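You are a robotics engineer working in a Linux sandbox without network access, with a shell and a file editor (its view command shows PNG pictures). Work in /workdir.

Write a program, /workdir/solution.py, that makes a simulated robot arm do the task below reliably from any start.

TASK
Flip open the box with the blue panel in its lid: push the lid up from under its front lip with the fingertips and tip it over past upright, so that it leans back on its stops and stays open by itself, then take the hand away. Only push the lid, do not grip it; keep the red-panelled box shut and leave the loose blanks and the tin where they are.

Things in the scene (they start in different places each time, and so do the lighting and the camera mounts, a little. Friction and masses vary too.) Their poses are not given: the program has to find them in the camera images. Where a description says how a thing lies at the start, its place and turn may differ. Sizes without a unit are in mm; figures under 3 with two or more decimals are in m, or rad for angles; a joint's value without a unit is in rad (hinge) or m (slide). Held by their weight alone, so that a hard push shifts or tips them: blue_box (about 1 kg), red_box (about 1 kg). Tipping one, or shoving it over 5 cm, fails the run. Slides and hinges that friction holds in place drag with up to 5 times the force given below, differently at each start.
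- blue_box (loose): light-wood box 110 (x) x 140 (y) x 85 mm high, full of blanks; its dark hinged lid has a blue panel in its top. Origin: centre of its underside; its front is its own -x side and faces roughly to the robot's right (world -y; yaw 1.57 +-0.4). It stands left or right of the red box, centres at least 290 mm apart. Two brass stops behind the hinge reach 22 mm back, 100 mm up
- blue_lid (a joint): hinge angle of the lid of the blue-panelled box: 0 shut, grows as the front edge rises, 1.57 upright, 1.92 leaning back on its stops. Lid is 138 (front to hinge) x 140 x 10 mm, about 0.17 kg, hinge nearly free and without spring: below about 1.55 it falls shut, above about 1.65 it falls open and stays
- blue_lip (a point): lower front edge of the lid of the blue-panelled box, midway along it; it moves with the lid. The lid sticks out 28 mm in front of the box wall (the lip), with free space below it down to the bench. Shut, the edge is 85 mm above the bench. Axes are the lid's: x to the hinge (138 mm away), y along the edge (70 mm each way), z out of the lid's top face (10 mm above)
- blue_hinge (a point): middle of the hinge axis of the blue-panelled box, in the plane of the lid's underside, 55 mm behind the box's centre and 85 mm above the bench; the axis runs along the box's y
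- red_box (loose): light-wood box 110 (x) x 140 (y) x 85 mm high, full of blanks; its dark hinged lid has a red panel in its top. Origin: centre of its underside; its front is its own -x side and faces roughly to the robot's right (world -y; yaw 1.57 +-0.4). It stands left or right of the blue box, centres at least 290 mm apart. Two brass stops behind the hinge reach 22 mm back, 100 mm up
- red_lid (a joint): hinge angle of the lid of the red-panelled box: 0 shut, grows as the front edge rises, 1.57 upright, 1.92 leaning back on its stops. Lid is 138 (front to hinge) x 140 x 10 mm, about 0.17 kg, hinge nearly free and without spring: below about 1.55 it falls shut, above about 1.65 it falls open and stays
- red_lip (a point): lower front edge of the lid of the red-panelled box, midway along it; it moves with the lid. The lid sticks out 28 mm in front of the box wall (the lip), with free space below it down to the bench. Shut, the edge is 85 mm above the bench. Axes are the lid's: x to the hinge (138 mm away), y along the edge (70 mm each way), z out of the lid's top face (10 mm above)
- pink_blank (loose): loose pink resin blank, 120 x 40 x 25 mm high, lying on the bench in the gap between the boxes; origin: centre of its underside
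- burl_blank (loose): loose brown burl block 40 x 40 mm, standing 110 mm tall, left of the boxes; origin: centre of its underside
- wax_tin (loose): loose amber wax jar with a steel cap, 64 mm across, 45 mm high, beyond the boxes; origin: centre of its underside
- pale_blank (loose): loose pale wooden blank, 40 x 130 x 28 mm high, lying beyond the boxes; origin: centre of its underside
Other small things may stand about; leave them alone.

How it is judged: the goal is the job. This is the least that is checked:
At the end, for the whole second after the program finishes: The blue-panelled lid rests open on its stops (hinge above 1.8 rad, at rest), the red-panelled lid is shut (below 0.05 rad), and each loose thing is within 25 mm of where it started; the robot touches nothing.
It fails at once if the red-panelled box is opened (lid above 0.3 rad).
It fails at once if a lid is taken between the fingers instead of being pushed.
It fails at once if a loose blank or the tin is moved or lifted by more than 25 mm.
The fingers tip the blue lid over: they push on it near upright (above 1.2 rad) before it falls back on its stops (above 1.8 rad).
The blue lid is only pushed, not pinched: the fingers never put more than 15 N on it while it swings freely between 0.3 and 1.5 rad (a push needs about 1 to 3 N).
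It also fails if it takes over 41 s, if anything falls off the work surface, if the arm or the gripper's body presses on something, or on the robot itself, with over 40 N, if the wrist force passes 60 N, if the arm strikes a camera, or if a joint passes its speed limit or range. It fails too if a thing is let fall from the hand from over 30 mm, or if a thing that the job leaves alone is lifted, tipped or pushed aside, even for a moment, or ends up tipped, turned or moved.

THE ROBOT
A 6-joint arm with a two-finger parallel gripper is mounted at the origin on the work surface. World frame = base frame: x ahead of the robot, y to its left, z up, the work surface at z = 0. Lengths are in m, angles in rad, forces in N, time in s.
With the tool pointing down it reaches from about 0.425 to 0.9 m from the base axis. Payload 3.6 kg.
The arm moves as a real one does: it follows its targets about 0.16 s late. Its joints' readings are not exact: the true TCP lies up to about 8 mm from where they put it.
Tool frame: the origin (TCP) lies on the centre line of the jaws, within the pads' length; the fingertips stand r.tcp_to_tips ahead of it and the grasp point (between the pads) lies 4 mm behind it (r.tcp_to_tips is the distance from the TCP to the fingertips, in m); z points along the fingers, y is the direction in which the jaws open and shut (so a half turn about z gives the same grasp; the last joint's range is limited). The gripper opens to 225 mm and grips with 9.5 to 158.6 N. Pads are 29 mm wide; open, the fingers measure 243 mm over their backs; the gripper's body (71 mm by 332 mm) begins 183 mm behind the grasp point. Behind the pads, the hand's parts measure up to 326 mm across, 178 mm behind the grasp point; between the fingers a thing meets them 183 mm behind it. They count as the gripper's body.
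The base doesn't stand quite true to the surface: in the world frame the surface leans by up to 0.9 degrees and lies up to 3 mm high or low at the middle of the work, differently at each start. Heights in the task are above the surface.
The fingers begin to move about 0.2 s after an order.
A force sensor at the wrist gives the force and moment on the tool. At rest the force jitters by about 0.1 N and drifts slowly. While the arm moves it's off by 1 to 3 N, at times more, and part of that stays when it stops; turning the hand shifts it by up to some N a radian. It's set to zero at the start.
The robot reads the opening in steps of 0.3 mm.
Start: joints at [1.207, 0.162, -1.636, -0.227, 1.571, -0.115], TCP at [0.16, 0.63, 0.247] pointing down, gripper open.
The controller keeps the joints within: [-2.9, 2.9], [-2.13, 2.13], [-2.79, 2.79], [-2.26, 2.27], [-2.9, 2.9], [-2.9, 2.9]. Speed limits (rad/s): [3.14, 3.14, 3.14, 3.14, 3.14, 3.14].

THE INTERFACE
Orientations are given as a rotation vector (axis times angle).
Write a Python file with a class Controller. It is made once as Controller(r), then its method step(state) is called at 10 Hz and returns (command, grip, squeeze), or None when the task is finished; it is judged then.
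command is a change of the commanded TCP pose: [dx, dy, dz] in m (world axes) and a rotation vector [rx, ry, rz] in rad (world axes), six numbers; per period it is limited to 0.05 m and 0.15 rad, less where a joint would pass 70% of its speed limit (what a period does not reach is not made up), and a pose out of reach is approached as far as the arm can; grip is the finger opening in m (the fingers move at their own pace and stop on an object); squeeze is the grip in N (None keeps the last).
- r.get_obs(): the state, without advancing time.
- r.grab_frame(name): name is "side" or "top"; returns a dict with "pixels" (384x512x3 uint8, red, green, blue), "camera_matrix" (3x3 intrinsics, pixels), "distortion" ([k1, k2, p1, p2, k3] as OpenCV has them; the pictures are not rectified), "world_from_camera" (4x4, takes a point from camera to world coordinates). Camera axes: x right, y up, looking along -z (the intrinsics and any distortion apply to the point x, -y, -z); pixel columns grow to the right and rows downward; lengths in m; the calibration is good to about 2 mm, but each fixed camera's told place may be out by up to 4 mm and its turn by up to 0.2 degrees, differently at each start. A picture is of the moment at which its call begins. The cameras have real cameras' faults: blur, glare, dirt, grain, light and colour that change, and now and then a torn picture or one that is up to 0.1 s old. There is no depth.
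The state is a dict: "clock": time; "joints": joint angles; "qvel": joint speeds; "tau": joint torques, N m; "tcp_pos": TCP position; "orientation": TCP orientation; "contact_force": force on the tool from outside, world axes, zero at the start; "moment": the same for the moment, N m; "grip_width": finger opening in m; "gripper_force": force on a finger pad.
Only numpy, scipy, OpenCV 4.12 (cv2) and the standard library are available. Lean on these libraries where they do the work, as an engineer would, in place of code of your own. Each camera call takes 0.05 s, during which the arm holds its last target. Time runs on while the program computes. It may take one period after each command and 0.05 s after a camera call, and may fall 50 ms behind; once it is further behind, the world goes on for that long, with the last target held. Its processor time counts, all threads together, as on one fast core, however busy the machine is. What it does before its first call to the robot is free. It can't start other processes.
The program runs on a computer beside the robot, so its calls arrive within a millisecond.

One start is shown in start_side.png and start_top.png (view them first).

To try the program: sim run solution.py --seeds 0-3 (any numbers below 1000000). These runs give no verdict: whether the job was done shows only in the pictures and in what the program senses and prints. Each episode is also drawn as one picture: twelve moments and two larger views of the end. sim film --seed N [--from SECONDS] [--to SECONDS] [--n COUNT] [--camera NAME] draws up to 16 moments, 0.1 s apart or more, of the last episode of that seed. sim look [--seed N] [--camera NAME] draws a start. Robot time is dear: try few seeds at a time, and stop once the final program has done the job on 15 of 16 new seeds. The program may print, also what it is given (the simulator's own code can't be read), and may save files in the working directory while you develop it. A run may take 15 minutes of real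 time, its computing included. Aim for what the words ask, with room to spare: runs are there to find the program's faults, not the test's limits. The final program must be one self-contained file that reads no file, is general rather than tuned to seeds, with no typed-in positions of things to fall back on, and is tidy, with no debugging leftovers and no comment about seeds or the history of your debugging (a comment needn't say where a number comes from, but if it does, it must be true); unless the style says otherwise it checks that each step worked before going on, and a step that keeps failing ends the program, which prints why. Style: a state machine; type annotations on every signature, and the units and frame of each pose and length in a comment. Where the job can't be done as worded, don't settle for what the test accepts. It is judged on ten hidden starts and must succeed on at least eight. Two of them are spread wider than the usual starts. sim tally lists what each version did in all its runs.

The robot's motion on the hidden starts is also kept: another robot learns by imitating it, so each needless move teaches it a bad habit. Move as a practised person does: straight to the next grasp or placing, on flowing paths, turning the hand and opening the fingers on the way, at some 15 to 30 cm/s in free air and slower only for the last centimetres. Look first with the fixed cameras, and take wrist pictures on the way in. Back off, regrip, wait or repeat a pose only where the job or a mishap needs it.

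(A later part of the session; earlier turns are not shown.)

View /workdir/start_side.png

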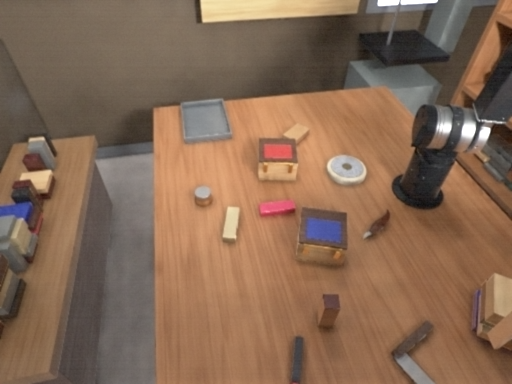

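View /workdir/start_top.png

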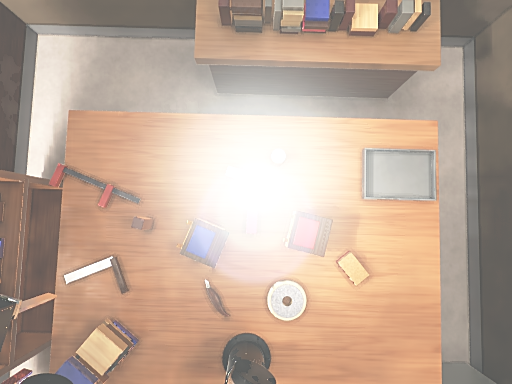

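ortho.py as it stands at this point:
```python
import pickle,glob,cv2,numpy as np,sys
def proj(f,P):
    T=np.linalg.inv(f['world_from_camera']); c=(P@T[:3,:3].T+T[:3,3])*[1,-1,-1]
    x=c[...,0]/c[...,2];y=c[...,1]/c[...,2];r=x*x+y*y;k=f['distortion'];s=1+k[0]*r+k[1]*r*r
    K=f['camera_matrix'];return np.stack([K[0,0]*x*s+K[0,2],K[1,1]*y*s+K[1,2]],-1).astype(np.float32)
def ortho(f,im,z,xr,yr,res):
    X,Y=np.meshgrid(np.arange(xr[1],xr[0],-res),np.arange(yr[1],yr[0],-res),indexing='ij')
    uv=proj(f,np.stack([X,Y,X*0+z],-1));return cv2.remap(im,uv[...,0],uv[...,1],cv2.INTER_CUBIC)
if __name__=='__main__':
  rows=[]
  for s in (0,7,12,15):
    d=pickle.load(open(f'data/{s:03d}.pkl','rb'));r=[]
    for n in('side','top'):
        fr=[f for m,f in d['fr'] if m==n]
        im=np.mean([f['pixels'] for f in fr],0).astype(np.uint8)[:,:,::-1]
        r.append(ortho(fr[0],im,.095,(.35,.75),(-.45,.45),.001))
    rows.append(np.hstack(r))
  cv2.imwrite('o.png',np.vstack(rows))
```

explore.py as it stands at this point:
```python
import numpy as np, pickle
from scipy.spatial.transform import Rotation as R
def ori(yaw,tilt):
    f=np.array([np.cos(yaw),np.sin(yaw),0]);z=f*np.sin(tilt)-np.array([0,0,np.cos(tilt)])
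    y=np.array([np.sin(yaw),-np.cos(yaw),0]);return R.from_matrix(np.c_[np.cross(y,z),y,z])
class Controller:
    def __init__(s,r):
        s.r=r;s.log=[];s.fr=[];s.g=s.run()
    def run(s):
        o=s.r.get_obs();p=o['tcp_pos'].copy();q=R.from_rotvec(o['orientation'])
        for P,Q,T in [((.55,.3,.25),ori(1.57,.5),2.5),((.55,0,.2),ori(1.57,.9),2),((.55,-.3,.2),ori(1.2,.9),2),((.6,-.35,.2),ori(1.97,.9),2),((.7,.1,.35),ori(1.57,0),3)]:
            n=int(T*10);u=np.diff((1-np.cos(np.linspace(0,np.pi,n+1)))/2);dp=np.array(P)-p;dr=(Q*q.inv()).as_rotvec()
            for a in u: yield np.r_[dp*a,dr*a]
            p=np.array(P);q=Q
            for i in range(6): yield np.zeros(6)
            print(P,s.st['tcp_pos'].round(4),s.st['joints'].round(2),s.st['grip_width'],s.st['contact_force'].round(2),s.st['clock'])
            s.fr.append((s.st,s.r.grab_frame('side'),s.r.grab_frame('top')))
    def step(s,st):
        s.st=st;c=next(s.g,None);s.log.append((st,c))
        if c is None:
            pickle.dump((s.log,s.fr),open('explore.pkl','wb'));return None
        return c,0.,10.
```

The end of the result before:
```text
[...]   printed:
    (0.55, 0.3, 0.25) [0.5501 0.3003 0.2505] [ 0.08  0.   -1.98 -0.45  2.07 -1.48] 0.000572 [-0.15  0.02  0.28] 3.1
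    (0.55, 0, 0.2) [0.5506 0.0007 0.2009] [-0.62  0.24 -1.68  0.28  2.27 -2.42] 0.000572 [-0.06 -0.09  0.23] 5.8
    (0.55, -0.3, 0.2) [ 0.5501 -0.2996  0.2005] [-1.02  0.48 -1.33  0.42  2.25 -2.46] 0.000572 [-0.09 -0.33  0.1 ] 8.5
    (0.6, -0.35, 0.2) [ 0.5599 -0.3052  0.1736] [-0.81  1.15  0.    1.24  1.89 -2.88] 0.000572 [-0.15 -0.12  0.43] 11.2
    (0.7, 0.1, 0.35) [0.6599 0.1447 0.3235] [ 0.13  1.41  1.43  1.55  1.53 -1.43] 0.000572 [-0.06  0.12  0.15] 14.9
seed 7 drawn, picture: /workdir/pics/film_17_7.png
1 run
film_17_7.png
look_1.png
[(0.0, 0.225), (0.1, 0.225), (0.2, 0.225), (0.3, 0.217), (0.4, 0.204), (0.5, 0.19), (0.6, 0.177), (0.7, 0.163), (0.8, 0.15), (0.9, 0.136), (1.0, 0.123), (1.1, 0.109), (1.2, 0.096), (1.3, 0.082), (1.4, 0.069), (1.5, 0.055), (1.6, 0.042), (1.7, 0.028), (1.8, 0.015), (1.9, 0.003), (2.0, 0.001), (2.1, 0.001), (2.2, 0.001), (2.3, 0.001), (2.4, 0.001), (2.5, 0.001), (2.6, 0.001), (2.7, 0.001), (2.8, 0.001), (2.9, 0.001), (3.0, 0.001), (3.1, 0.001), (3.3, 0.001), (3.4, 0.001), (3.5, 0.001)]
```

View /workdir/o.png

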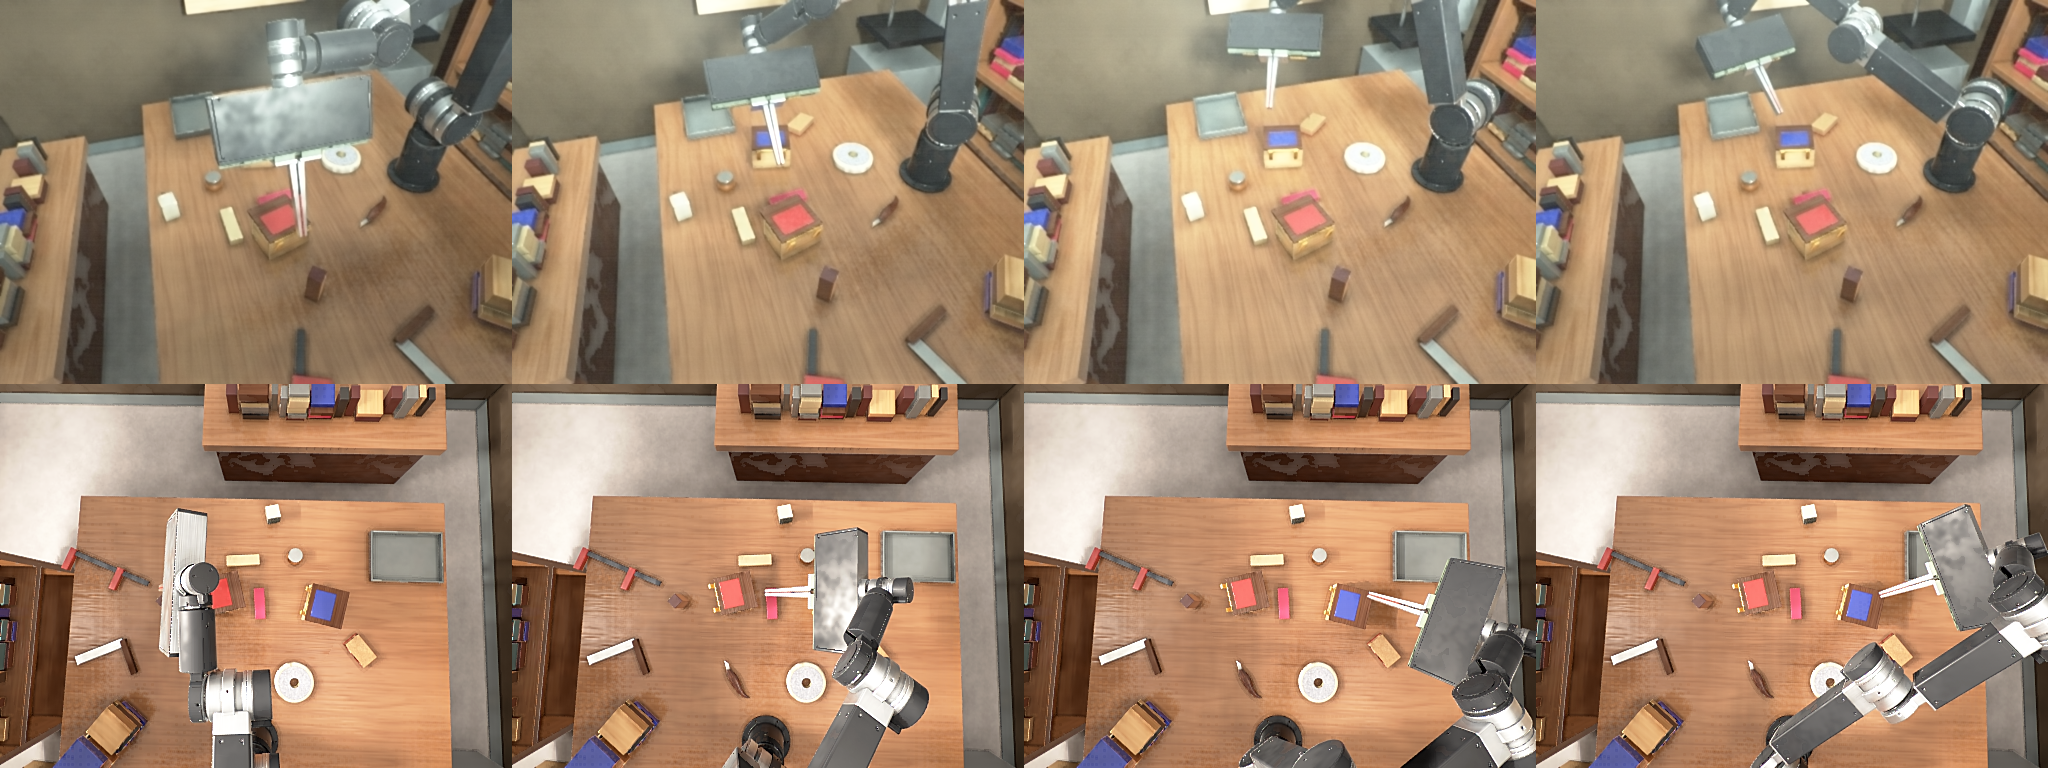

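```bash
cd /workdir; cat > kin.py <<'E'
import pickle,numpy as np
from scipy.spatial.transform import Rotation as R
from scipy.optimize import least_squares
l,fr=pickle.load(open('explore.pkl','rb'))
Q=np.array([s['joints'] for s,c in l]);P=np.array([s['tcp_pos'] for s,c in l]);O=R.from_rotvec([s['orientation'] for s,c in l])
def fk(x,Q):
    w=x[:18].reshape(6,3);w=w/np.linalg.norm(w,axis=1)[:,None];a=x[18:36].reshape(6,3)
    p=np.tile(x[36:39],(len(Q),1));r=R.from_rotvec(np.tile(x[39:42],(len(Q),1)))
    for i in range(5,-1,-1):
        e=R.from_rotvec(Q[:,i:i+1]*w[i]);p=e.apply(p-a[i])+a[i];r=e*r
    return p,r
def res(x):
    p,r=fk(x,Q);return np.r_[(p-P).ravel(),(r*O.inv()).as_rotvec().ravel(),1e-5*x[18:36]]
rng=np.random.default_rng(0);best=None
for t in range(12):
    x=np.r_[0,0,1,0,1,0,0,-1,0,0,1,0,rng.normal(size=6),np.zeros(21),rng.normal(size=3)]
    s=least_squares(res,x,max_nfev=60)
    if best is None or s.cost<best.cost:best=s
x=best.x;np.set_printoptions(precision=4,suppress=True);print(best.cost,np.abs(best.fun).max())
w=x[:18].reshape(6,3);print(w/np.linalg.norm(w,axis=1)[:,None]);print(x[18:36].reshape(6,3));print(x[36:39]);print(R.from_rotvec(x[39:]).as_matrix())
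cmd=P[0]+np.cumsum([c[:3] for s,c in l[:-1]],0)
for i in range(0,34):print(l[i][0]['clock'],cmd[i],P[i],l[i][0]['contact_force'])
E
python3 kin.py
```

```bash
cd /workdir; python3 -c "
import pickle,cv2,numpy as np
from ortho import proj
from scipy.spatial.transform import Rotation as R
l,fr=pickle.load(open('explore.pkl','rb'))
rows=[]
for j in (1,2):
  r=[]
  for f in fr[:4]:
    s=f[0];M=R.from_rotvec(s['orientation']).as_matrix()
    P=np.array([s['tcp_pos']+M@[a,b,c] for a in(-.0145,.0145) for b in(-.009,.009) for c in(.008,-.1)])
    uv=proj(f[j],P);c=uv.mean(0).astype(int);x0,y0=c-35
    im=cv2.resize(f[j]['pixels'][y0:y0+70,x0:x0+70,::-1],None,fx=7,fy=7,interpolation=cv2.INTER_CUBIC)
    for u in uv: cv2.circle(im,tuple(((u-[x0,y0]+.5)*7).astype(int)),2,(0,255,0),-1)
    r.append(im)
  rows.append(np.hstack(r))
cv2.imwrite('o.png',np.vstack(rows))"
```

View /workdir/o.png

```text
1.6869872270550216e-10 1.2947399987756919e-05
[[-0. -0.  1.]
 [-0.  1. -0.]
 [ 0. -1.  0.]
 [-0.  1.  0.]
 [-0. -0.  1.]
 [ 0. -1. -0.]]
[[ 0.      0.     -0.    ]
 [ 0.     -0.      0.2799]
 [ 0.      0.      0.7093]
 [ 0.     -0.      1.0538]
 [-0.      0.0748 -0.    ]
 [-0.      0.      1.2947]]
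[-0.     -0.305   1.2947]
[[-0. -1.  0.]
 [-0. -0. -1.]
 [ 1. -0. -0.]]
0.0 [0.1615 0.6284 0.246 ] [0.16   0.6297 0.246 ] [0. 0. 0.]
0.1 [0.1661 0.6246 0.2461] [0.16   0.6297 0.246 ] [ 0.1546 -0.0429  0.1131]
0.2 [0.1736 0.6182 0.2462] [0.1603 0.6292 0.246 ] [-1.1623  0.81    0.2214]
0.3 [0.1841 0.6093 0.2463] [0.1641 0.6263 0.2461] [-1.2492  0.9439  0.4921]
0.4 [0.1972 0.5983 0.2464] [0.1708 0.621  0.2464] [-1.113   1.2267  0.2105]
0.5 [0.2128 0.5851 0.2466] [0.1802 0.6132 0.2467] [-1.5047  1.1525  0.529 ]
0.6 [0.2307 0.57   0.2467] [0.1922 0.6031 0.2469] [-1.6449  0.916  -0.2258]
0.7 [0.2505 0.5532 0.2469] [0.2068 0.591  0.2472] [-1.8795  0.9103  0.1445]
0.8 [0.2719 0.5351 0.2472] [0.2237 0.5769 0.2474] [-1.4022  0.716  -0.7632]
0.9 [0.2947 0.5158 0.2474] [0.2426 0.561  0.2477] [-1.195   0.8863  0.0304]
1.0 [0.3184 0.4958 0.2476] [0.2633 0.5436 0.2479] [-1.1579  0.2213  0.3255]
1.1 [0.3427 0.4752 0.2479] [0.2854 0.5249 0.2481] [-0.5388  1.0016  0.165 ]
1.2 [0.3672 0.4545 0.2481] [0.3086 0.5053 0.2483] [0.059  0.3733 0.4031]
1.3 [0.3915 0.434  0.2484] [0.3325 0.485  0.2485] [-0.621   0.1333  0.3548]
1.4 [0.4152 0.4139 0.2486] [0.3567 0.4645 0.2486] [-0.2144 -0.0396 -0.3513]
1.5 [0.438  0.3947 0.2489] [0.3809 0.4439 0.2488] [0.0117 0.8142 0.6675]
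1.6 [0.4595 0.3765 0.2491] [0.4047 0.4236 0.249 ] [-0.0924 -1.0758 -1.0107]
1.7 [0.4793 0.3598 0.2493] [0.4282 0.4043 0.252 ] [ 1.1819 -0.2597  3.7308]
1.8 [0.4971 0.3447 0.2495] [0.4493 0.3854 0.2517] [-0.1153 -1.9535  0.958 ]
1.9 [0.5128 0.3315 0.2496] [0.4685 0.3675 0.2504] [ 0.9824 -0.5191 -0.7254]
2.0 [0.5259 0.3204 0.2498] [0.487  0.3518 0.2506] [ 1.8656 -0.9994  0.0096]
2.1 [0.5363 0.3116 0.2499] [0.5035 0.3377 0.2508] [ 0.511  -1.0675  0.1155]
2.2 [0.5439 0.3052 0.2499] [0.5177 0.3256 0.251 ] [ 0.403  -1.1842 -0.3201]
2.3 [0.5485 0.3013 0.25  ] [0.5293 0.3157 0.2512] [ 0.776  -0.9236 -0.0698]
2.4 [0.55 0.3  0.25] [0.5382 0.3082 0.2512] [ 0.5139 -0.8096  0.3911]
2.5 [0.55 0.3  0.25] [0.5445 0.3035 0.2512] [ 1.5405 -0.9222  0.0881]
2.6 [0.55 0.3  0.25] [0.548  0.3011 0.251 ] [ 0.5957 -0.961   0.2986]
2.7 [0.55 0.3  0.25] [0.5494 0.3004 0.2508] [ 0.2739 -0.1915  0.6147]
2.8 [0.55 0.3  0.25] [0.5498 0.3004 0.2507] [ 0.0192 -0.0267  0.3485]
2.9 [0.55 0.3  0.25] [0.5499 0.3004 0.2506] [-0.0959  0.1482  0.2996]
3.0 [0.55 0.3  0.25] [0.55   0.3004 0.2506] [ 0.0908 -0.1194  0.4339]
3.1 [0.55   0.2982 0.2497] [0.5501 0.3003 0.2505] [-0.1479  0.0231  0.2809]
3.3 [0.55   0.2927 0.2488] [0.5501 0.3002 0.2505] [-0.1307  0.5174  0.514 ]
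3.4 [0.55   0.2837 0.2473] [0.5507 0.2989 0.2506] [-0.582   1.0658  0.8203]
```

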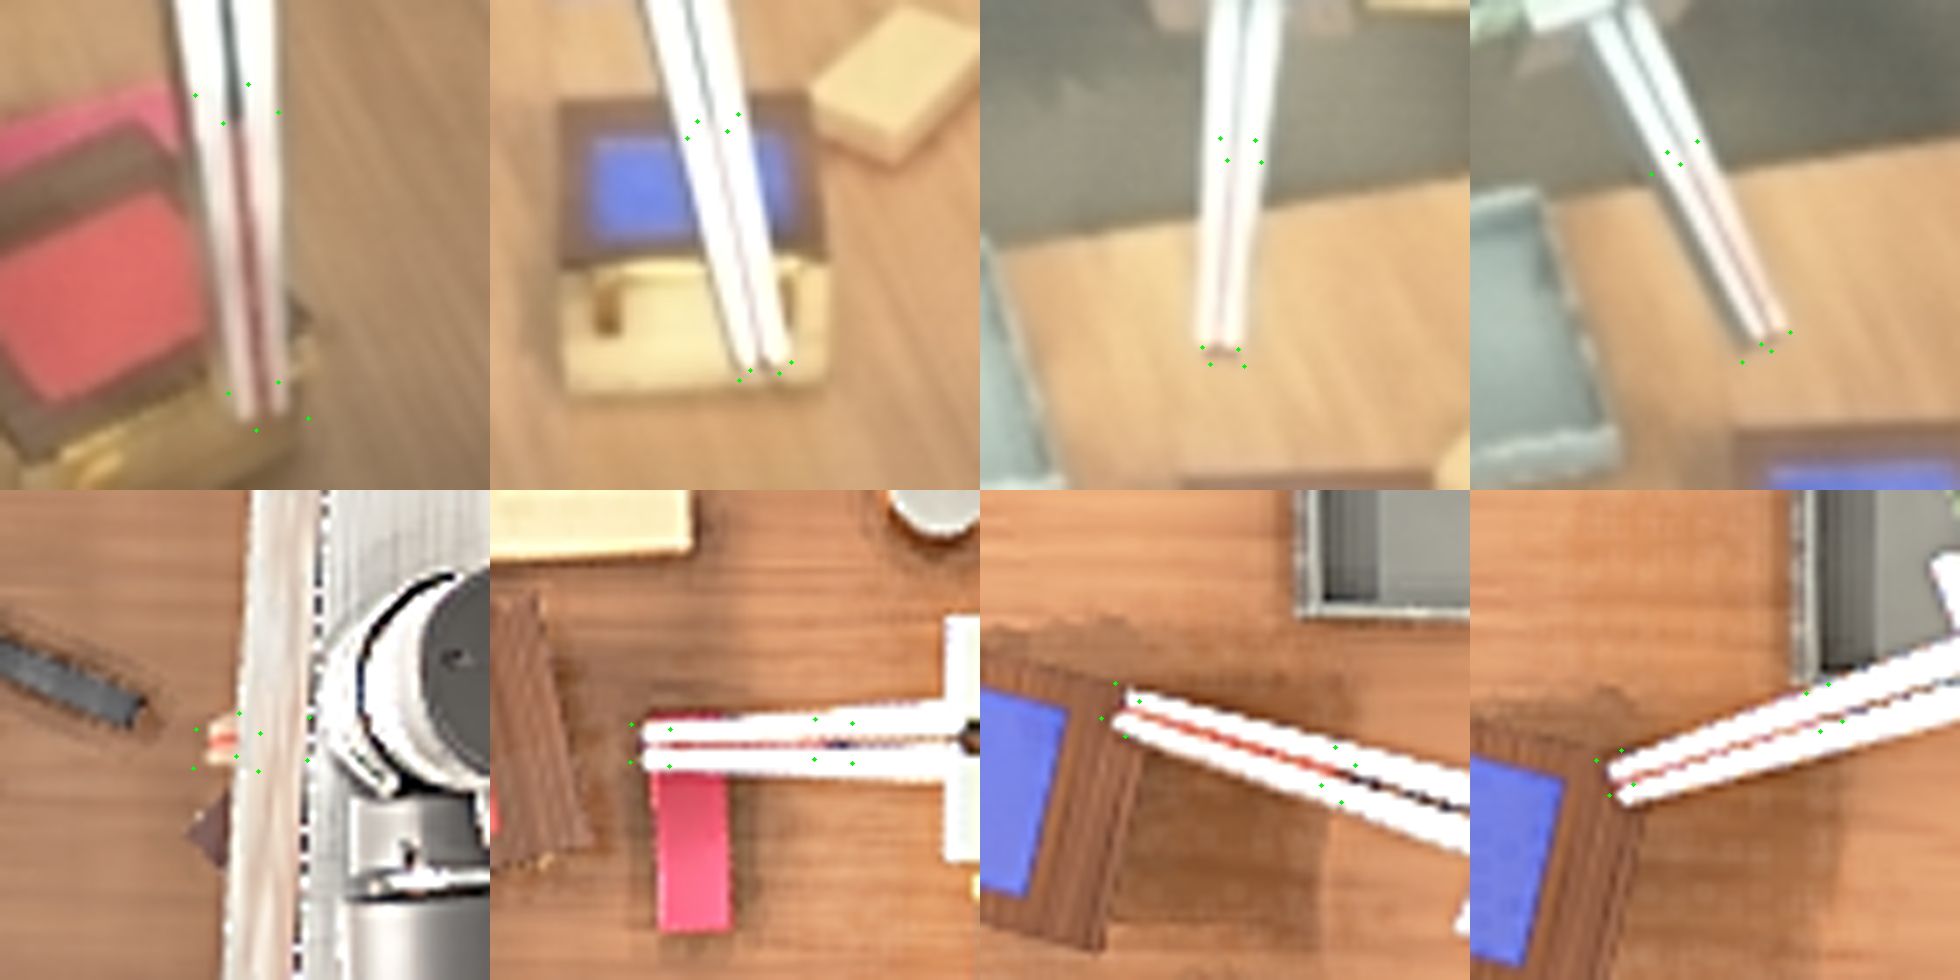

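```bash
cd /workdir; cat > ik.py <<'E'
import numpy as np
from scipy.spatial.transform import Rotation as R
H,A,B,C,OFF,TL=.2799,.4294,.3445,.2409,.0748,.305
def ik(p,M):
    z=M[:,2];w=p-TL*z
    q1=np.arctan2(w[1],w[0])-np.arcsin(OFF/np.hypot(w[0],w[1]))
    R1=R.from_rotvec([0,0,q1]).as_matrix();z1=R1.T@z;w1=R1.T@w
    q5=np.arccos(-z1[1]);s=np.arctan2(-z1[2],z1[0])
    a5=np.array([np.sin(s),0,np.cos(s)]);j4=w1-C*a5-[0,0,H]
    d=np.hypot(j4[0],j4[2]);c=(d*d-A*A-B*B)/(2*A*B)
    e=np.arccos(np.clip(c,-1,1));q2=np.arctan2(j4[0],j4[2])-np.arctan2(B*np.sin(e),A+B*np.cos(e))
    q4=s-q2-e
    N=(R.from_rotvec([0,s,0])*R.from_rotvec([0,0,q5])).as_matrix().T@R1.T@M
    q6=np.arctan2(-N[0,0],N[2,0])
    return np.array([q1,q2,-e,q4,q5,q6]),d
def ori(yaw,tilt):
    f=np.array([np.cos(yaw),np.sin(yaw),0]);z=f*np.sin(tilt)-np.array([0,0,np.cos(tilt)])
    y=np.array([np.sin(yaw),-np.cos(yaw),0]);return R.from_matrix(np.c_[np.cross(y,z),y,z])
if __name__=='__main__':
    import pickle;np.set_printoptions(precision=3,suppress=True)
    l,fr=pickle.load(open('explore.pkl','rb'))
    for s in [l[0][0]]+[f[0] for f in fr[:3]]: print(s['joints'],ik(s['tcp_pos'],R.from_rotvec(s['orientation']).as_matrix()))
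    for a in(1,-1):print(ik(np.array([.55,.42,.3]),(ori(1.0,.8)*R.from_rotvec([0,0,a*1.57])).as_matrix()))
    for x,y in[(.45,-.4),(.55,-.4),(.65,-.4),(.7,-.4),(.65,-.25),(.45,.2),(.42,0),(.65,.2)]:
      for yaw in(1.17,1.57,1.97):
        print(x,y,yaw,*[f'{t}: {d:.3f} {q.round(1)}' for t in(.6,.75,.9) for q,d in[ik(np.array([x,y,.06]),ori(yaw,t).as_matrix())]])
E
python3 ik.py
```

```text
[ 1.207  0.162 -1.636 -0.226  1.571 -0.115] (array([ 1.207,  0.22 , -1.794, -0.442,  1.571, -0.115]), np.float64(0.48732888234926125))
[ 0.078  0.    -1.976 -0.449  2.07  -1.481] (array([ 0.141,  0.118, -2.097, -0.722,  2.066, -1.409]), np.float64(0.39289723263138027))
[-0.616  0.241 -1.682  0.278  2.268 -2.421] (array([-0.535,  0.228, -1.886,  0.028,  2.314, -2.332]), np.float64(0.4598682931937892))
[-1.02   0.475 -1.328  0.42   2.245 -2.456] (array([-0.952,  0.439, -1.555,  0.184,  2.285, -2.385]), np.float64(0.5546762956464567))
(array([ 0.347,  0.392, -2.345, -1.852,  2.022,  1.081]), np.float64(0.31034750471071815))
(array([ 0.347,  0.392, -2.345, -1.852,  2.022, -2.059]), np.float64(0.3103475047107182))
0.45 -0.4 1.17 0.6: 0.469 [-1.1  0.5 -1.9 -0.4  2.  -2.3] 0.75: 0.505 [-1.1  0.6 -1.7 -0.2  2.1 -2.4] 0.9: 0.544 [-1.2  0.6 -1.6  0.   2.2 -2.6]
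0.45 -0.4 1.57 0.6: 0.538 [-1.   0.6 -1.6 -0.1  1.9 -2.7] 0.75: 0.585 [-1.   0.7 -1.4  0.1  1.9 -2.7] 0.9: 0.633 [-1.1  0.8 -1.2  0.4  2.  -2.8]
0.45 -0.4 1.97 0.6: 0.581 [-0.9  0.7 -1.5  0.   1.7 -2.9] 0.75: 0.634 [-0.9  0.8 -1.2  0.3  1.7 -3. ] 0.9: 0.687 [-0.9  0.9 -1.   0.6  1.7 -3. ]
0.55 -0.4 1.17 0.6: 0.521 [-1.   0.6 -1.7 -0.4  2.1 -2.2] 0.75: 0.550 [-1.   0.7 -1.6 -0.2  2.2 -2.3] 0.9: 0.584 [-1.   0.8 -1.4  0.   2.3 -2.4]
0.55 -0.4 1.57 0.6: 0.596 [-0.9  0.7 -1.4 -0.1  1.9 -2.6] 0.75: 0.640 [-0.9  0.8 -1.2  0.2  2.  -2.6] 0.9: 0.686 [-0.9  0.9 -1.   0.5  2.  -2.7]
0.55 -0.4 1.97 0.6: 0.647 [-0.8  0.8 -1.2  0.2  1.8 -2.9] 0.75: 0.700 [-0.8  0.9 -0.9  0.5  1.8 -2.9] 0.9: 0.752 [-0.9  1.1 -0.5  0.8  1.8 -2.9]
0.65 -0.4 1.17 0.6: 0.582 [-0.9  0.8 -1.4 -0.4  2.1 -2.1] 0.75: 0.605 [-0.9  0.8 -1.4 -0.2  2.2 -2.2] 0.9: 0.634 [-0.9  0.9 -1.2  0.   2.3 -2.3]
0.65 -0.4 1.57 0.6: 0.661 [-0.8  0.9 -1.1  0.1  2.  -2.5] 0.75: 0.703 [-0.8  1.  -0.9  0.3  2.  -2.6] 0.9: 0.746 [-0.9  1.1 -0.5  0.6  2.1 -2.6]
0.65 -0.4 1.97 0.6: 0.719 [-0.7  1.  -0.8  0.4  1.8 -2.8] 0.75: 0.771 [-0.8  1.3 -0.2  0.8  1.8 -2.8] 0.9: 0.822 [-0.8  1.4 -0.   1.   1.9 -2.9]
0.7 -0.4 1.17 0.6: 0.616 [-0.8  0.8 -1.3 -0.3  2.1 -2.1] 0.75: 0.636 [-0.9  0.9 -1.2 -0.2  2.2 -2.2] 0.9: 0.663 [-0.9  1.  -1.1  0.1  2.3 -2.3]
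0.7 -0.4 1.57 0.6: 0.697 [-0.8  1.  -0.9  0.1  2.  -2.4] 0.75: 0.736 [-0.8  1.1 -0.6  0.4  2.1 -2.5] 0.9: 0.779 [-0.8  1.4 -0.   0.9  2.1 -2.6]
0.7 -0.4 1.97 0.6: 0.757 [-0.7  1.2 -0.4  0.5  1.8 -2.8] 0.75: 0.808 [-0.7  1.4 -0.   0.9  1.9 -2.8] 0.9: 0.859 [-0.7  1.4 -0.   1.   1.9 -2.9]
0.65 -0.25 1.17 0.6: 0.479 [-0.7  0.6 -1.8 -0.7  2.1 -1.9] 0.75: 0.494 [-0.8  0.7 -1.8 -0.5  2.3 -2. ] 0.9: 0.515 [-0.8  0.7 -1.7 -0.4  2.4 -2.2]
0.65 -0.25 1.57 0.6: 0.564 [-0.7  0.7 -1.5 -0.2  2.  -2.3] 0.75: 0.599 [-0.7  0.8 -1.4 -0.   2.1 -2.4] 0.9: 0.638 [-0.7  0.8 -1.2  0.2  2.2 -2.5]
0.65 -0.25 1.97 0.6: 0.632 [-0.6  0.8 -1.2  0.1  1.9 -2.7] 0.75: 0.680 [-0.6  0.9 -1.   0.3  1.9 -2.7] 0.9: 0.728 [-0.6  1.1 -0.7  0.6  2.  -2.8]
0.45 0.2 1.17 0.6: 0.143 [-0.1  0.9 -2.8 -2.4  2.1 -1.2] 0.75: 0.133 [-0.2  1.2 -2.9 -2.7  2.3 -1.3] 0.9: 0.132 [-0.3  1.4 -2.9 -2.9  2.5 -1.4]
0.45 0.2 1.57 0.6: 0.210 [-0.1  0.4 -2.6 -1.4  2.2 -1.7] 0.75: 0.211 [-0.2  0.4 -2.6 -1.3  2.3 -1.8] 0.9: 0.219 [-0.3  0.5 -2.6 -1.2  2.4 -2. ]
0.45 0.2 1.97 0.6: 0.301 [-0.1  0.3 -2.4 -0.8  2.1 -2.1] 0.75: 0.325 [-0.1  0.3 -2.3 -0.6  2.2 -2.2] 0.9: 0.355 [-0.2  0.4 -2.2 -0.4  2.3 -2.4]
0.42 0 1.17 0.6: 0.156 [-0.6  0.3 -2.8 -1.4  2.2 -1.8] 0.75: 0.165 [-0.7  0.3 -2.8 -1.2  2.3 -2. ] 0.9: 0.184 [-0.8  0.3 -2.7 -1.   2.4 -2.1]
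0.42 0 1.57 0.6: 0.248 [-0.6  0.2 -2.5 -0.8  2.1 -2.2] 0.75: 0.277 [-0.6  0.2 -2.4 -0.6  2.2 -2.3] 0.9: 0.311 [-0.7  0.3 -2.3 -0.4  2.2 -2.5]
0.42 0 1.97 0.6: 0.326 [-0.5  0.2 -2.3 -0.5  1.9 -2.5] 0.75: 0.367 [-0.5  0.3 -2.2 -0.3  2.  -2.6] 0.9: 0.409 [-0.5  0.4 -2.  -0.1  2.1 -2.7]
0.65 0.2 1.17 0.6: 0.345 [-0.1  0.7 -2.2 -1.6  2.1 -1.2] 0.75: 0.336 [-0.1  0.8 -2.3 -1.8  2.3 -1.2] 0.9: 0.335 [-0.2  1.  -2.3 -1.9  2.4 -1.2]
0.65 0.2 1.57 0.6: 0.408 [-0.1  0.6 -2.1 -1.   2.2 -1.7] 0.75: 0.408 [-0.1  0.6 -2.1 -1.   2.3 -1.7] 0.9: 0.412 [-0.2  0.7 -2.  -0.9  2.5 -1.8]
0.65 0.2 1.97 0.6: 0.493 [-0.   0.6 -1.8 -0.5  2.1 -2.1] 0.75: 0.516 [-0.1  0.7 -1.7 -0.4  2.2 -2.2] 0.9: 0.545 [-0.1  0.7 -1.6 -0.2  2.3 -2.3]
```

```bash
cd /workdir; sed -i 's/,.0748,.305/,.0748,.3798/' ik.py; python3 ik.py
```

```text
[ 1.207  0.162 -1.636 -0.226  1.571 -0.115] (array([ 1.207,  0.162, -1.636, -0.226,  1.571, -0.115]), np.float64(0.5326661763801513))
[ 0.078  0.    -1.976 -0.449  2.07  -1.481] (array([ 0.078,  0.   , -1.976, -0.449,  2.07 , -1.481]), np.float64(0.4316542626075757))
[-0.616  0.241 -1.682  0.278  2.268 -2.421] (array([-0.616,  0.241, -1.682,  0.278,  2.268, -2.421]), np.float64(0.5199463882299561))
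[-1.02   0.475 -1.328  0.42   2.245 -2.456] (array([-1.02 ,  0.475, -1.327,  0.42 ,  2.245, -2.456]), np.float64(0.611836089002386))
(array([ 0.274,  0.137, -2.421, -1.644,  2.067,  1.016]), np.float64(0.28409525775362876))
(array([ 0.274,  0.137, -2.421, -1.644,  2.067, -2.124]), np.float64(0.28409525775362876))
0.45 -0.4 1.17 0.6: 0.515 [-1.1  0.5 -1.7 -0.2  2.  -2.4] 0.75: 0.555 [-1.2  0.6 -1.6  0.   2.1 -2.5] 0.9: 0.598 [-1.2  0.7 -1.4  0.3  2.1 -2.6]
0.45 -0.4 1.57 0.6: 0.591 [-1.   0.6 -1.4  0.1  1.9 -2.7] 0.75: 0.643 [-1.1  0.7 -1.2  0.3  1.9 -2.8] 0.9: 0.694 [-1.1  0.9 -0.9  0.6  1.9 -2.8]
0.45 -0.4 1.97 0.6: 0.639 [-0.9  0.7 -1.2  0.3  1.7 -2.9] 0.75: 0.697 [-0.9  0.9 -0.9  0.6  1.7 -3. ] 0.9: 0.753 [-1.   1.1 -0.5  0.9  1.7 -3. ]
0.55 -0.4 1.17 0.6: 0.560 [-1.   0.6 -1.5 -0.2  2.1 -2.3] 0.75: 0.594 [-1.1  0.7 -1.4  0.   2.1 -2.4] 0.9: 0.633 [-1.1  0.8 -1.2  0.2  2.2 -2.5]
0.55 -0.4 1.57 0.6: 0.645 [-0.9  0.7 -1.2  0.2  1.9 -2.6] 0.75: 0.694 [-1.   0.9 -0.9  0.4  2.  -2.7] 0.9: 0.744 [-1.   1.1 -0.6  0.8  2.  -2.8]
0.55 -0.4 1.97 0.6: 0.702 [-0.8  0.9 -0.9  0.4  1.8 -2.9] 0.75: 0.760 [-0.9  1.1 -0.4  0.8  1.8 -2.9] 0.9: 0.816 [-0.9  1.3 -0.   1.1  1.8 -3. ]
0.65 -0.4 1.17 0.6: 0.615 [-0.9  0.7 -1.3 -0.1  2.1 -2.2] 0.75: 0.643 [-0.9  0.8 -1.2  0.   2.2 -2.3] 0.9: 0.677 [-1.   0.9 -1.   0.3  2.3 -2.4]
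0.65 -0.4 1.57 0.6: 0.706 [-0.8  0.9 -0.8  0.3  2.  -2.5] 0.75: 0.753 [-0.9  1.1 -0.5  0.6  2.  -2.6] 0.9: 0.801 [-0.9  1.3 -0.   1.   2.1 -2.7]
0.65 -0.4 1.97 0.6: 0.772 [-0.8  1.2 -0.2  0.8  1.8 -2.8] 0.75: 0.829 [-0.8  1.3 -0.   1.   1.8 -2.8] 0.9: 0.884 [-0.8  1.3 -0.   1.1  1.9 -2.9]
0.7 -0.4 1.17 0.6: 0.645 [-0.9  0.8 -1.2 -0.1  2.1 -2.1] 0.75: 0.671 [-0.9  0.9 -1.1  0.1  2.2 -2.2] 0.9: 0.702 [-0.9  1.  -0.9  0.3  2.3 -2.3]
0.7 -0.4 1.57 0.6: 0.740 [-0.8  1.  -0.6  0.4  2.  -2.5] 0.75: 0.784 [-0.8  1.3 -0.   0.9  2.  -2.6] 0.9: 0.831 [-0.9  1.3 -0.   1.   2.1 -2.6]
0.7 -0.4 1.97 0.6: 0.808 [-0.7  1.3 -0.   0.8  1.8 -2.8] 0.75: 0.865 [-0.7  1.3 -0.   1.   1.9 -2.8] 0.9: 0.920 [-0.8  1.4 -0.   1.1  1.9 -2.9]
0.65 -0.25 1.17 0.6: 0.507 [-0.8  0.5 -1.7 -0.4  2.1 -2. ] 0.75: 0.527 [-0.8  0.6 -1.7 -0.3  2.2 -2.1] 0.9: 0.553 [-0.9  0.6 -1.6 -0.1  2.3 -2.3]
0.65 -0.25 1.57 0.6: 0.607 [-0.7  0.7 -1.3 -0.   2.  -2.4] 0.75: 0.647 [-0.8  0.8 -1.2  0.2  2.1 -2.5] 0.9: 0.690 [-0.8  0.9 -0.9  0.5  2.2 -2.6]
0.65 -0.25 1.97 0.6: 0.683 [-0.6  0.8 -1.   0.3  1.9 -2.7] 0.75: 0.736 [-0.7  1.  -0.6  0.6  1.9 -2.8] 0.9: 0.788 [-0.7  1.3 -0.   1.1  1.9 -2.8]
0.45 0.2 1.17 0.6: 0.134 [-0.2  0.3 -2.9 -1.8  2.2 -1.3] 0.75: 0.111 [-0.3  0.6 -3.  -2.   2.3 -1.5] 0.9: 0.097 [-0.4  0.8 -3.  -2.2  2.5 -1.6]
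0.45 0.2 1.57 0.6: 0.241 [-0.2  0.1 -2.5 -0.9  2.2 -1.8] 0.75: 0.247 [-0.3  0.1 -2.5 -0.8  2.3 -2. ] 0.9: 0.263 [-0.4  0.2 -2.5 -0.7  2.4 -2.1]
0.45 0.2 1.97 0.6: 0.347 [-0.1  0.2 -2.2 -0.5  2.1 -2.2] 0.75: 0.375 [-0.2  0.2 -2.2 -0.3  2.2 -2.3] 0.9: 0.409 [-0.3  0.3 -2.  -0.1  2.2 -2.5]
0.42 0 1.17 0.6: 0.207 [-0.7 -0.1 -2.6 -0.7  2.1 -2. ] 0.75: 0.221 [-0.8 -0.1 -2.6 -0.6  2.2 -2.1] 0.9: 0.244 [-0.9  0.  -2.5 -0.4  2.3 -2.3]
0.42 0 1.57 0.6: 0.304 [-0.6  0.  -2.4 -0.4  2.  -2.3] 0.75: 0.335 [-0.7  0.1 -2.3 -0.2  2.1 -2.4] 0.9: 0.371 [-0.8  0.2 -2.2 -0.1  2.2 -2.6]
0.42 0 1.97 0.6: 0.385 [-0.5  0.1 -2.1 -0.2  1.9 -2.6] 0.75: 0.428 [-0.6  0.2 -2.  -0.   2.  -2.7] 0.9: 0.472 [-0.6  0.4 -1.8  0.2  2.  -2.8]
0.65 0.2 1.17 0.6: 0.328 [-0.1  0.5 -2.3 -1.4  2.1 -1.2] 0.75: 0.309 [-0.2  0.6 -2.3 -1.6  2.3 -1.3] 0.9: 0.297 [-0.3  0.7 -2.4 -1.7  2.5 -1.4]
0.65 0.2 1.57 0.6: 0.422 [-0.1  0.5 -2.  -0.8  2.2 -1.7] 0.75: 0.424 [-0.2  0.5 -2.  -0.7  2.3 -1.8] 0.9: 0.433 [-0.3  0.5 -2.  -0.6  2.4 -2. ]
0.65 0.2 1.97 0.6: 0.528 [-0.1  0.5 -1.7 -0.3  2.1 -2.2] 0.75: 0.556 [-0.2  0.6 -1.6 -0.1  2.2 -2.3] 0.9: 0.589 [-0.2  0.7 -1.4  0.1  2.3 -2.4]
```

```bash
cd /workdir; python3 -c "
from ik import *
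for p,o in [((.68,.45,.38),ori(1.45,.85)),((.66,.42,.25),ori(1.57,.9))]:
  for a in(1,-1):print(ik(np.array(p),(o*R.from_rotvec([0,0,a*1.57])).as_matrix()))"
python3 - <<'E'
s=open('/workdir/explore.py').read()
a=s.index('[((.55,.3');b=s.index(':\n',a)
s=s[:a]+"[((.68,.45,.38),ori(1.45,.95)*R.from_rotvec([0,0,1.57]),4),((.66,.42,.25),ori(1.57,.95)*R.from_rotvec([0,0,1.57]),1.5)]"+s[b:]
s=s.replace("s.fr.append((s.st,s.r.grab_frame('side'),s.r.grab_frame('top')))","s.fr.append((s.st,[s.r.grab_frame('side') for i in range(4)]))").replace('explore.pkl','explore2.pkl')
open('/workdir/explore2.py','w').write(s)
E
sim run explore2.py --seeds 13; python3 -c "
import pickle,cv2,numpy as np
from ortho import proj
from scipy.spatial.transform import Rotation as R
l,fr=pickle.load(open('explore2.pkl','rb'))
rows=[]
for s,fs in fr:
    M=R.from_rotvec(s['orientation']).as_matrix()
    Z,X=np.meshgrid(np.arange(-.2,.04,.0002),np.arange(-.05,.05,.0002))
    uv=proj(fs[0],s['tcp_pos']+np.stack([X,X*0,Z],-1)@M.T)
    im=cv2.remap(np.mean([f['pixels'] for f in fs],0).astype(np.uint8)[:,:,::-1].copy(),uv[...,0],uv[...,1],cv2.INTER_CUBIC)
    for z in np.arange(-.192,.03,.02):
      for x in(-.0145,0,.0145): cv2.circle(im,(int((z+.2)/.0002),int((x+.05)/.0002)),2,(0,255,0),-1)
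    rows.append(np.hstack([im,cv2.resize(fs[0]['pixels'][:,:,::-1],(667,500))]))
cv2.imwrite('o.png',np.vstack(rows))"
```

View /workdir/o.png

```text
(array([ 0.1403324 ,  0.26634122, -1.69585937, -0.67724129,  2.38300952,
        0.38393138]), np.float64(0.5159072203352685))
(array([ 0.1403324 ,  0.26634122, -1.69585937, -0.67724129,  2.38300952,
       -2.75606862]), np.float64(0.5159072203352684))
(array([ 0.07186993,  0.37644975, -1.86866011, -0.76554994,  2.46747766,
        0.11577898]), np.float64(0.46501289246506644))
(array([ 0.07186993,  0.37644975, -1.86866011, -0.76554994,  2.46747766,
       -3.02422102]), np.float64(0.4650128924650666))
seed 13: ran (8.4 s)
  peaks (forces smoothed over 0.04 s; joint_speed as a share of its limit): {'wrist_N': 2.39, 'joint_speed': 0.16}
  printed:
    (0.68, 0.45, 0.38) [0.6801 0.4503 0.3806] [ 0.11  0.29 -1.78 -0.8   2.49  0.38] 0.000572 [ 0.4  -0.12  0.3 ] 4.6
    (0.66, 0.42, 0.25) [0.6601 0.4203 0.2506] [ 0.06  0.39 -1.89 -0.79  2.52  0.1 ] 0.000572 [ 0.46 -0.25  0.32] 6.9
seed 13 drawn, picture: /workdir/pics/film_18_13.png
1 run
```

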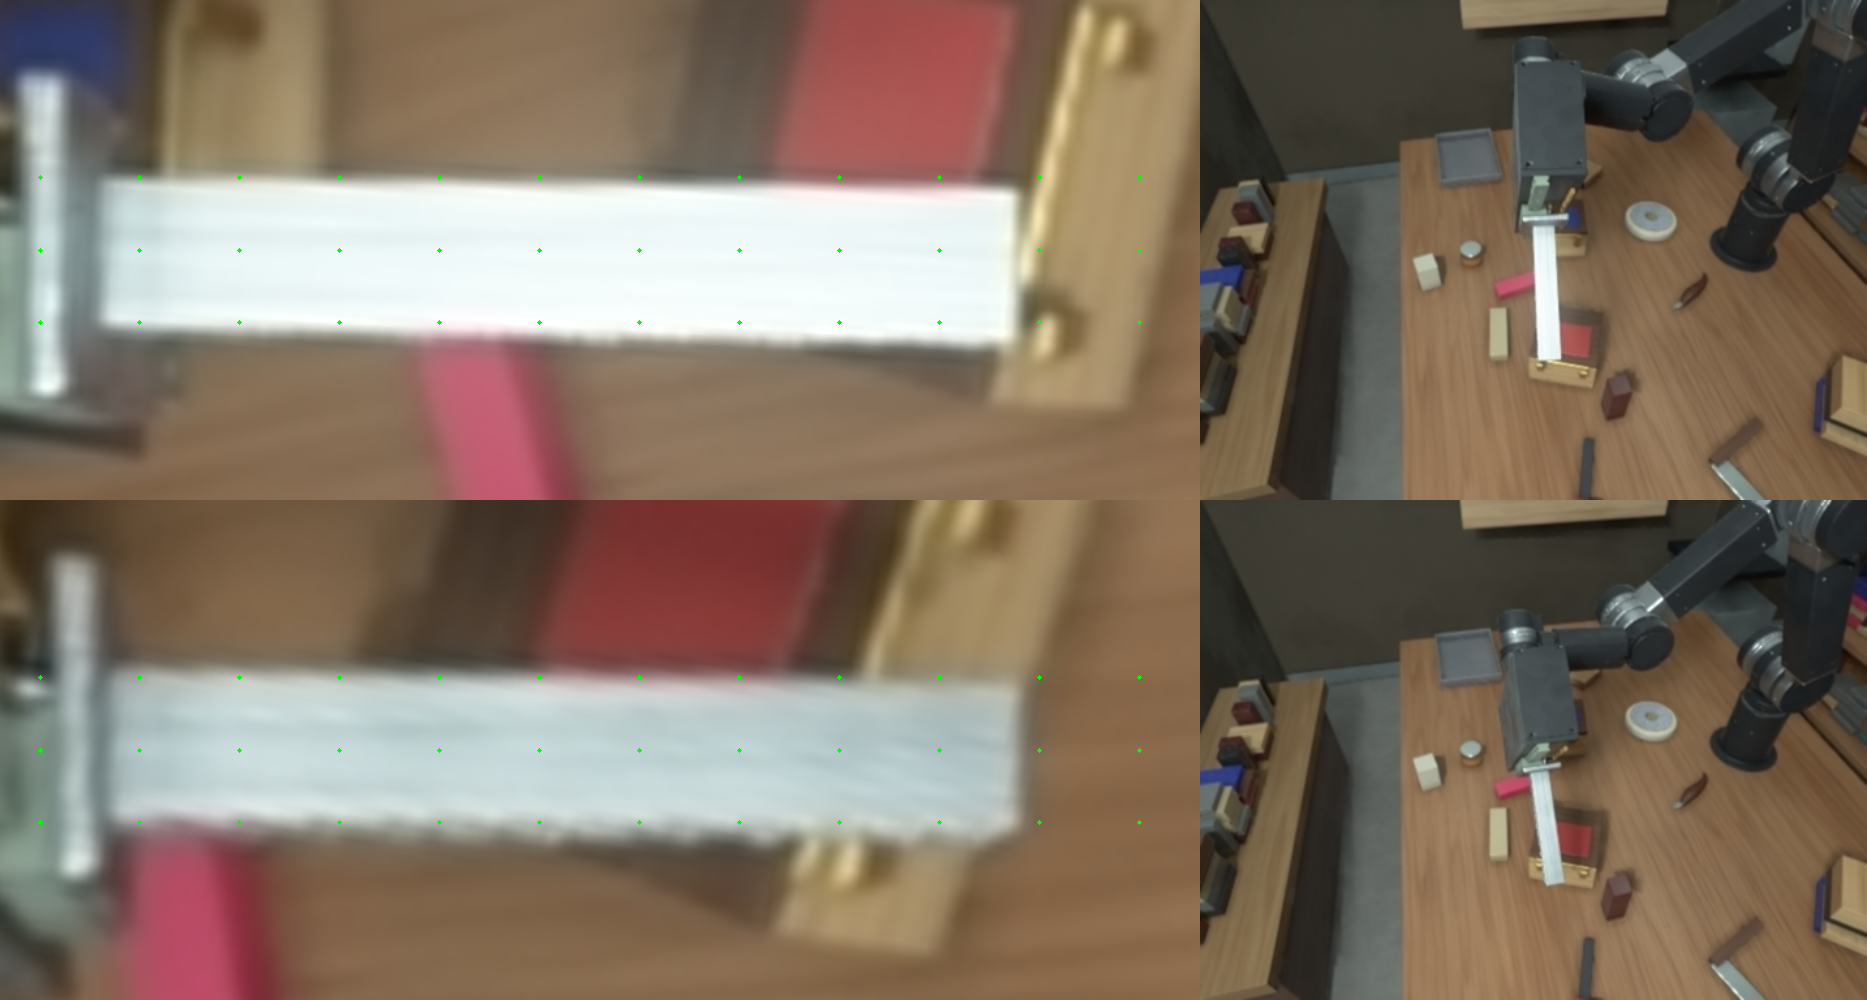

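```bash
cd /workdir; cat > per.py <<'E'
import pickle,glob,cv2,numpy as np,time
from ortho import proj,ortho
Z=.095
def blue(im): im=im.astype(np.float32);return im[...,2]-im[...,1]
def samp(f,im,P): uv=proj(f,P);return cv2.remap(im,uv[...,0],uv[...,1],cv2.INTER_LINEAR)
def grid(c,yaw,hx,hy,res,z=Z):
    a,b=np.meshgrid(np.arange(-hx,hx+res/2,res),np.arange(-hy,hy+res/2,res));co,si=np.cos(yaw),np.sin(yaw)
    return np.stack([c[0]+co*a-si*b,c[1]+si*a+co*b,a*0+z],-1),a,b
acc={'side':[],'top':[]}
for fn in sorted(glob.glob('data/*.pkl')):
    d=pickle.load(open(fn,'rb'));V={}
    for n in('side','top'):
        fr=[f for m,f in d['fr'] if m==n][:3];V[n]=(fr[0],np.median([f['pixels'] for f in fr],0).astype(np.uint8))
    G,_,_=grid((.575,0),0,.3,.55,.004);S=sum(np.clip(samp(f,cv2.GaussianBlur(blue(im),(0,0),1),G),0,None) for f,im in V.values())
    best=(-1,)
    for yaw in np.arange(.77,2.4,.1):
        K,_,_=grid((0,0),-yaw,.088,.088,.004);a,b=abs(K[...,0]),abs(K[...,1]);p=(a<.039)&(b<.053);r=(a<.055)&(b<.07)&~p
        s=cv2.filter2D(S,-1,(p/p.sum()-r/r.sum()).astype(np.float32));i=np.unravel_index(s.argmax(),s.shape)
        if s[i]>best[0]:best=(s[i],G[i][:2],yaw)
    out=f'{fn[-7:-4]} {best[0]:.0f}';ps=[]
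    for n,(f,im) in V.items():
        P,a,b=grid(best[1],best[2],.08,.096,.002);I=samp(f,blue(im),P)
        _,a2,b2=grid((0,0),0,.052,.066,.002);T=cv2.GaussianBlur((np.clip((.039-abs(a2))/.002+.5,0,1)*np.clip((.053-abs(b2))/.002+.5,0,1)).astype(np.float32),(0,0),1.5)
        W=np.float32([[1,0,14],[0,1,15]]);cc,W=cv2.findTransformECC(T,I,W,cv2.MOTION_EUCLIDEAN,(3,40,1e-4),None,3)
        u=(W@[26,33,1]-[40,48])*.002;co,si=np.cos(best[2]),np.sin(best[2]);c=best[1]+[co*u[0]-si*u[1],si*u[0]+co*u[1]];yaw=best[2]+np.arctan2(W[1,0],W[0,0])
        out+=f' | {n} cc {cc:.3f} {c.round(4)} {yaw:.3f}';ps.append(c)
        acc[n].append(samp(f,im,grid(c,yaw,.11,.1,.0005)[0]))
    print(out,((ps[0]-ps[1])*1e3).round(1))
A=[np.mean(acc[n],0) for n in acc]
for a in A:
    B=a[150:250].mean(0);bl=B[:,2]-B[:,1];x=np.arange(len(bl))*.5-110
    print('panel x',x[bl>(bl.max()+bl[350])/2][[0,-1]]);g=np.gradient(B[:,0]);print('lip',x[20+g[20:90].argmin()])
    B=a[:,180:260].mean(1);bl=B[:,2]-B[:,1];y=np.arange(len(bl))*.5-100;print('panel y',y[bl>(bl.max()+bl[75])/2][[0,-1]])
cv2.imwrite('o.png',np.hstack(A)[:,:,::-1].astype(np.uint8))
# tears
for fn in sorted(glob.glob('data/*.pkl')):
    d=pickle.load(open(fn,'rb'))
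    print(fn,[[round(float(np.abs(cv2.blur(f['pixels'].astype(np.float32)-m,(3,3))).mean((1,2)).max()),1) for f in fr] for n in('side','top') for fr in[[f for k,f in d['fr'] if k==n]] for m in[np.median([f['pixels'] for f in fr],0).astype(np.float32)]])
E
python3 per.py
```

View /workdir/o.png

```text
000 124 | side cc 0.963 [0.5252 0.0537] 1.188 | top cc 0.962 [0.5306 0.0585] 1.190 [-5.5 -4.7]
001 107 | side cc 0.970 [0.6191 0.2708] 1.238 | top cc 0.985 [0.6176 0.2716] 1.229 [ 1.5 -0.8]
002 120 | side cc 0.934 [ 0.6018 -0.2909] 1.628 | top cc 0.985 [ 0.6022 -0.2937] 1.633 [-0.3  2.8]
003 107 | side cc 0.965 [0.4517 0.2409] 1.249 | top cc 0.976 [0.449  0.2399] 1.245 [2.7 1. ]
004 146 | side cc 0.931 [ 0.5266 -0.315 ] 1.958 | top cc 0.987 [ 0.5241 -0.307 ] 1.934 [ 2.5 -8. ]
005 143 | side cc 0.965 [0.5    0.1293] 1.483 | top cc 0.980 [0.4985 0.1303] 1.470 [ 1.5 -1. ]
006 163 | side cc 0.935 [ 0.5484 -0.339 ] 1.409 | top cc 0.988 [ 0.5435 -0.3436] 1.398 [4.9 4.6]
007 148 | side cc 0.945 [ 0.5211 -0.2423] 1.353 | top cc 0.989 [ 0.5174 -0.2441] 1.353 [3.7 1.8]
008 117 | side cc 0.970 [0.4328 0.1618] 1.810 | top cc 0.988 [0.4361 0.1674] 1.796 [-3.3 -5.7]
009 128 | side cc 0.943 [ 0.5364 -0.145 ] 1.818 | top cc 0.983 [ 0.536  -0.1498] 1.800 [0.4 4.8]
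010 125 | side cc 0.959 [0.6095 0.0831] 1.300 | top cc 0.988 [0.6113 0.0806] 1.286 [-1.9  2.5]
011 99 | side cc 0.959 [0.4981 0.1111] 1.195 | top cc 0.944 [0.4899 0.1101] 1.198 [8.1 1. ]
012 139 | side cc 0.944 [ 0.5651 -0.1754] 1.309 | top cc 0.989 [ 0.5636 -0.1696] 1.310 [ 1.5 -5.9]
013 117 | side cc 0.947 [ 0.5079 -0.1253] 1.396 | top cc 0.983 [ 0.5127 -0.1207] 1.382 [-4.8 -4.6]
014 147 | side cc 0.954 [ 0.6575 -0.1524] 1.862 | top cc 0.989 [ 0.6541 -0.1462] 1.863 [ 3.5 -6.3]
015 146 | side cc 0.969 [0.4986 0.2358] 1.209 | top cc 0.990 [0.5004 0.2367] 1.205 [-1.8 -0.8]
panel x [-43.   42.5]
lip -80.0
panel y [-50.5  50.5]
panel x [-38.5  38.5]
lip -84.0
panel y [-50.5  50.5]
data/000.pkl [[0.2, 12.9, 0.2, 0.2], [0.3, 0.2, 0.2, 0.2]]
data/001.pkl [[19.7, 13.4, 47.7, 16.5], [9.4, 4.8, 4.8, 9.2]]
data/002.pkl [[5.8, 10.4, 13.9, 5.7], [3.0, 3.0, 2.7, 2.9]]
data/003.pkl [[17.2, 6.5, 15.1, 6.5], [8.2, 8.4, 7.9, 10.3]]
data/004.pkl [[7.1, 17.2, 7.1, 59.2], [0.4, 0.4, 0.4, 0.4]]
data/005.pkl [[15.9, 37.5, 35.4, 15.9], [9.7, 9.3, 6.8, 9.4]]
data/006.pkl [[5.6, 4.5, 31.4, 9.6], [0.1, 0.1, 0.1, 0.1]]
data/007.pkl [[27.6, 57.5, 12.9, 12.9], [1.4, 0.6, 0.7, 1.2]]
data/008.pkl [[8.9, 3.2, 43.2, 3.2], [12.3, 5.9, 6.0, 11.0]]
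data/009.pkl [[2.6, 35.9, 1.6, 1.8], [9.0, 10.4, 9.0, 11.1]]
data/010.pkl [[6.1, 6.1, 27.1, 41.2], [2.6, 2.1, 2.9, 2.4]]
data/011.pkl [[36.1, 20.3, 19.4, 35.0], [33.9, 19.7, 21.2, 40.7]]
data/012.pkl [[15.4, 12.1, 27.6, 21.2], [1.6, 2.1, 1.9, 1.9]]
data/013.pkl [[0.4, 0.4, 14.0, 0.5], [6.0, 4.6, 5.1, 4.9]]
data/014.pkl [[15.9, 5.2, 5.2, 35.8], [27.5, 15.1, 16.4, 23.8]]
data/015.pkl [[3.4, 3.0, 9.9, 4.5], [1.7, 1.3, 1.7, 1.2]]
```

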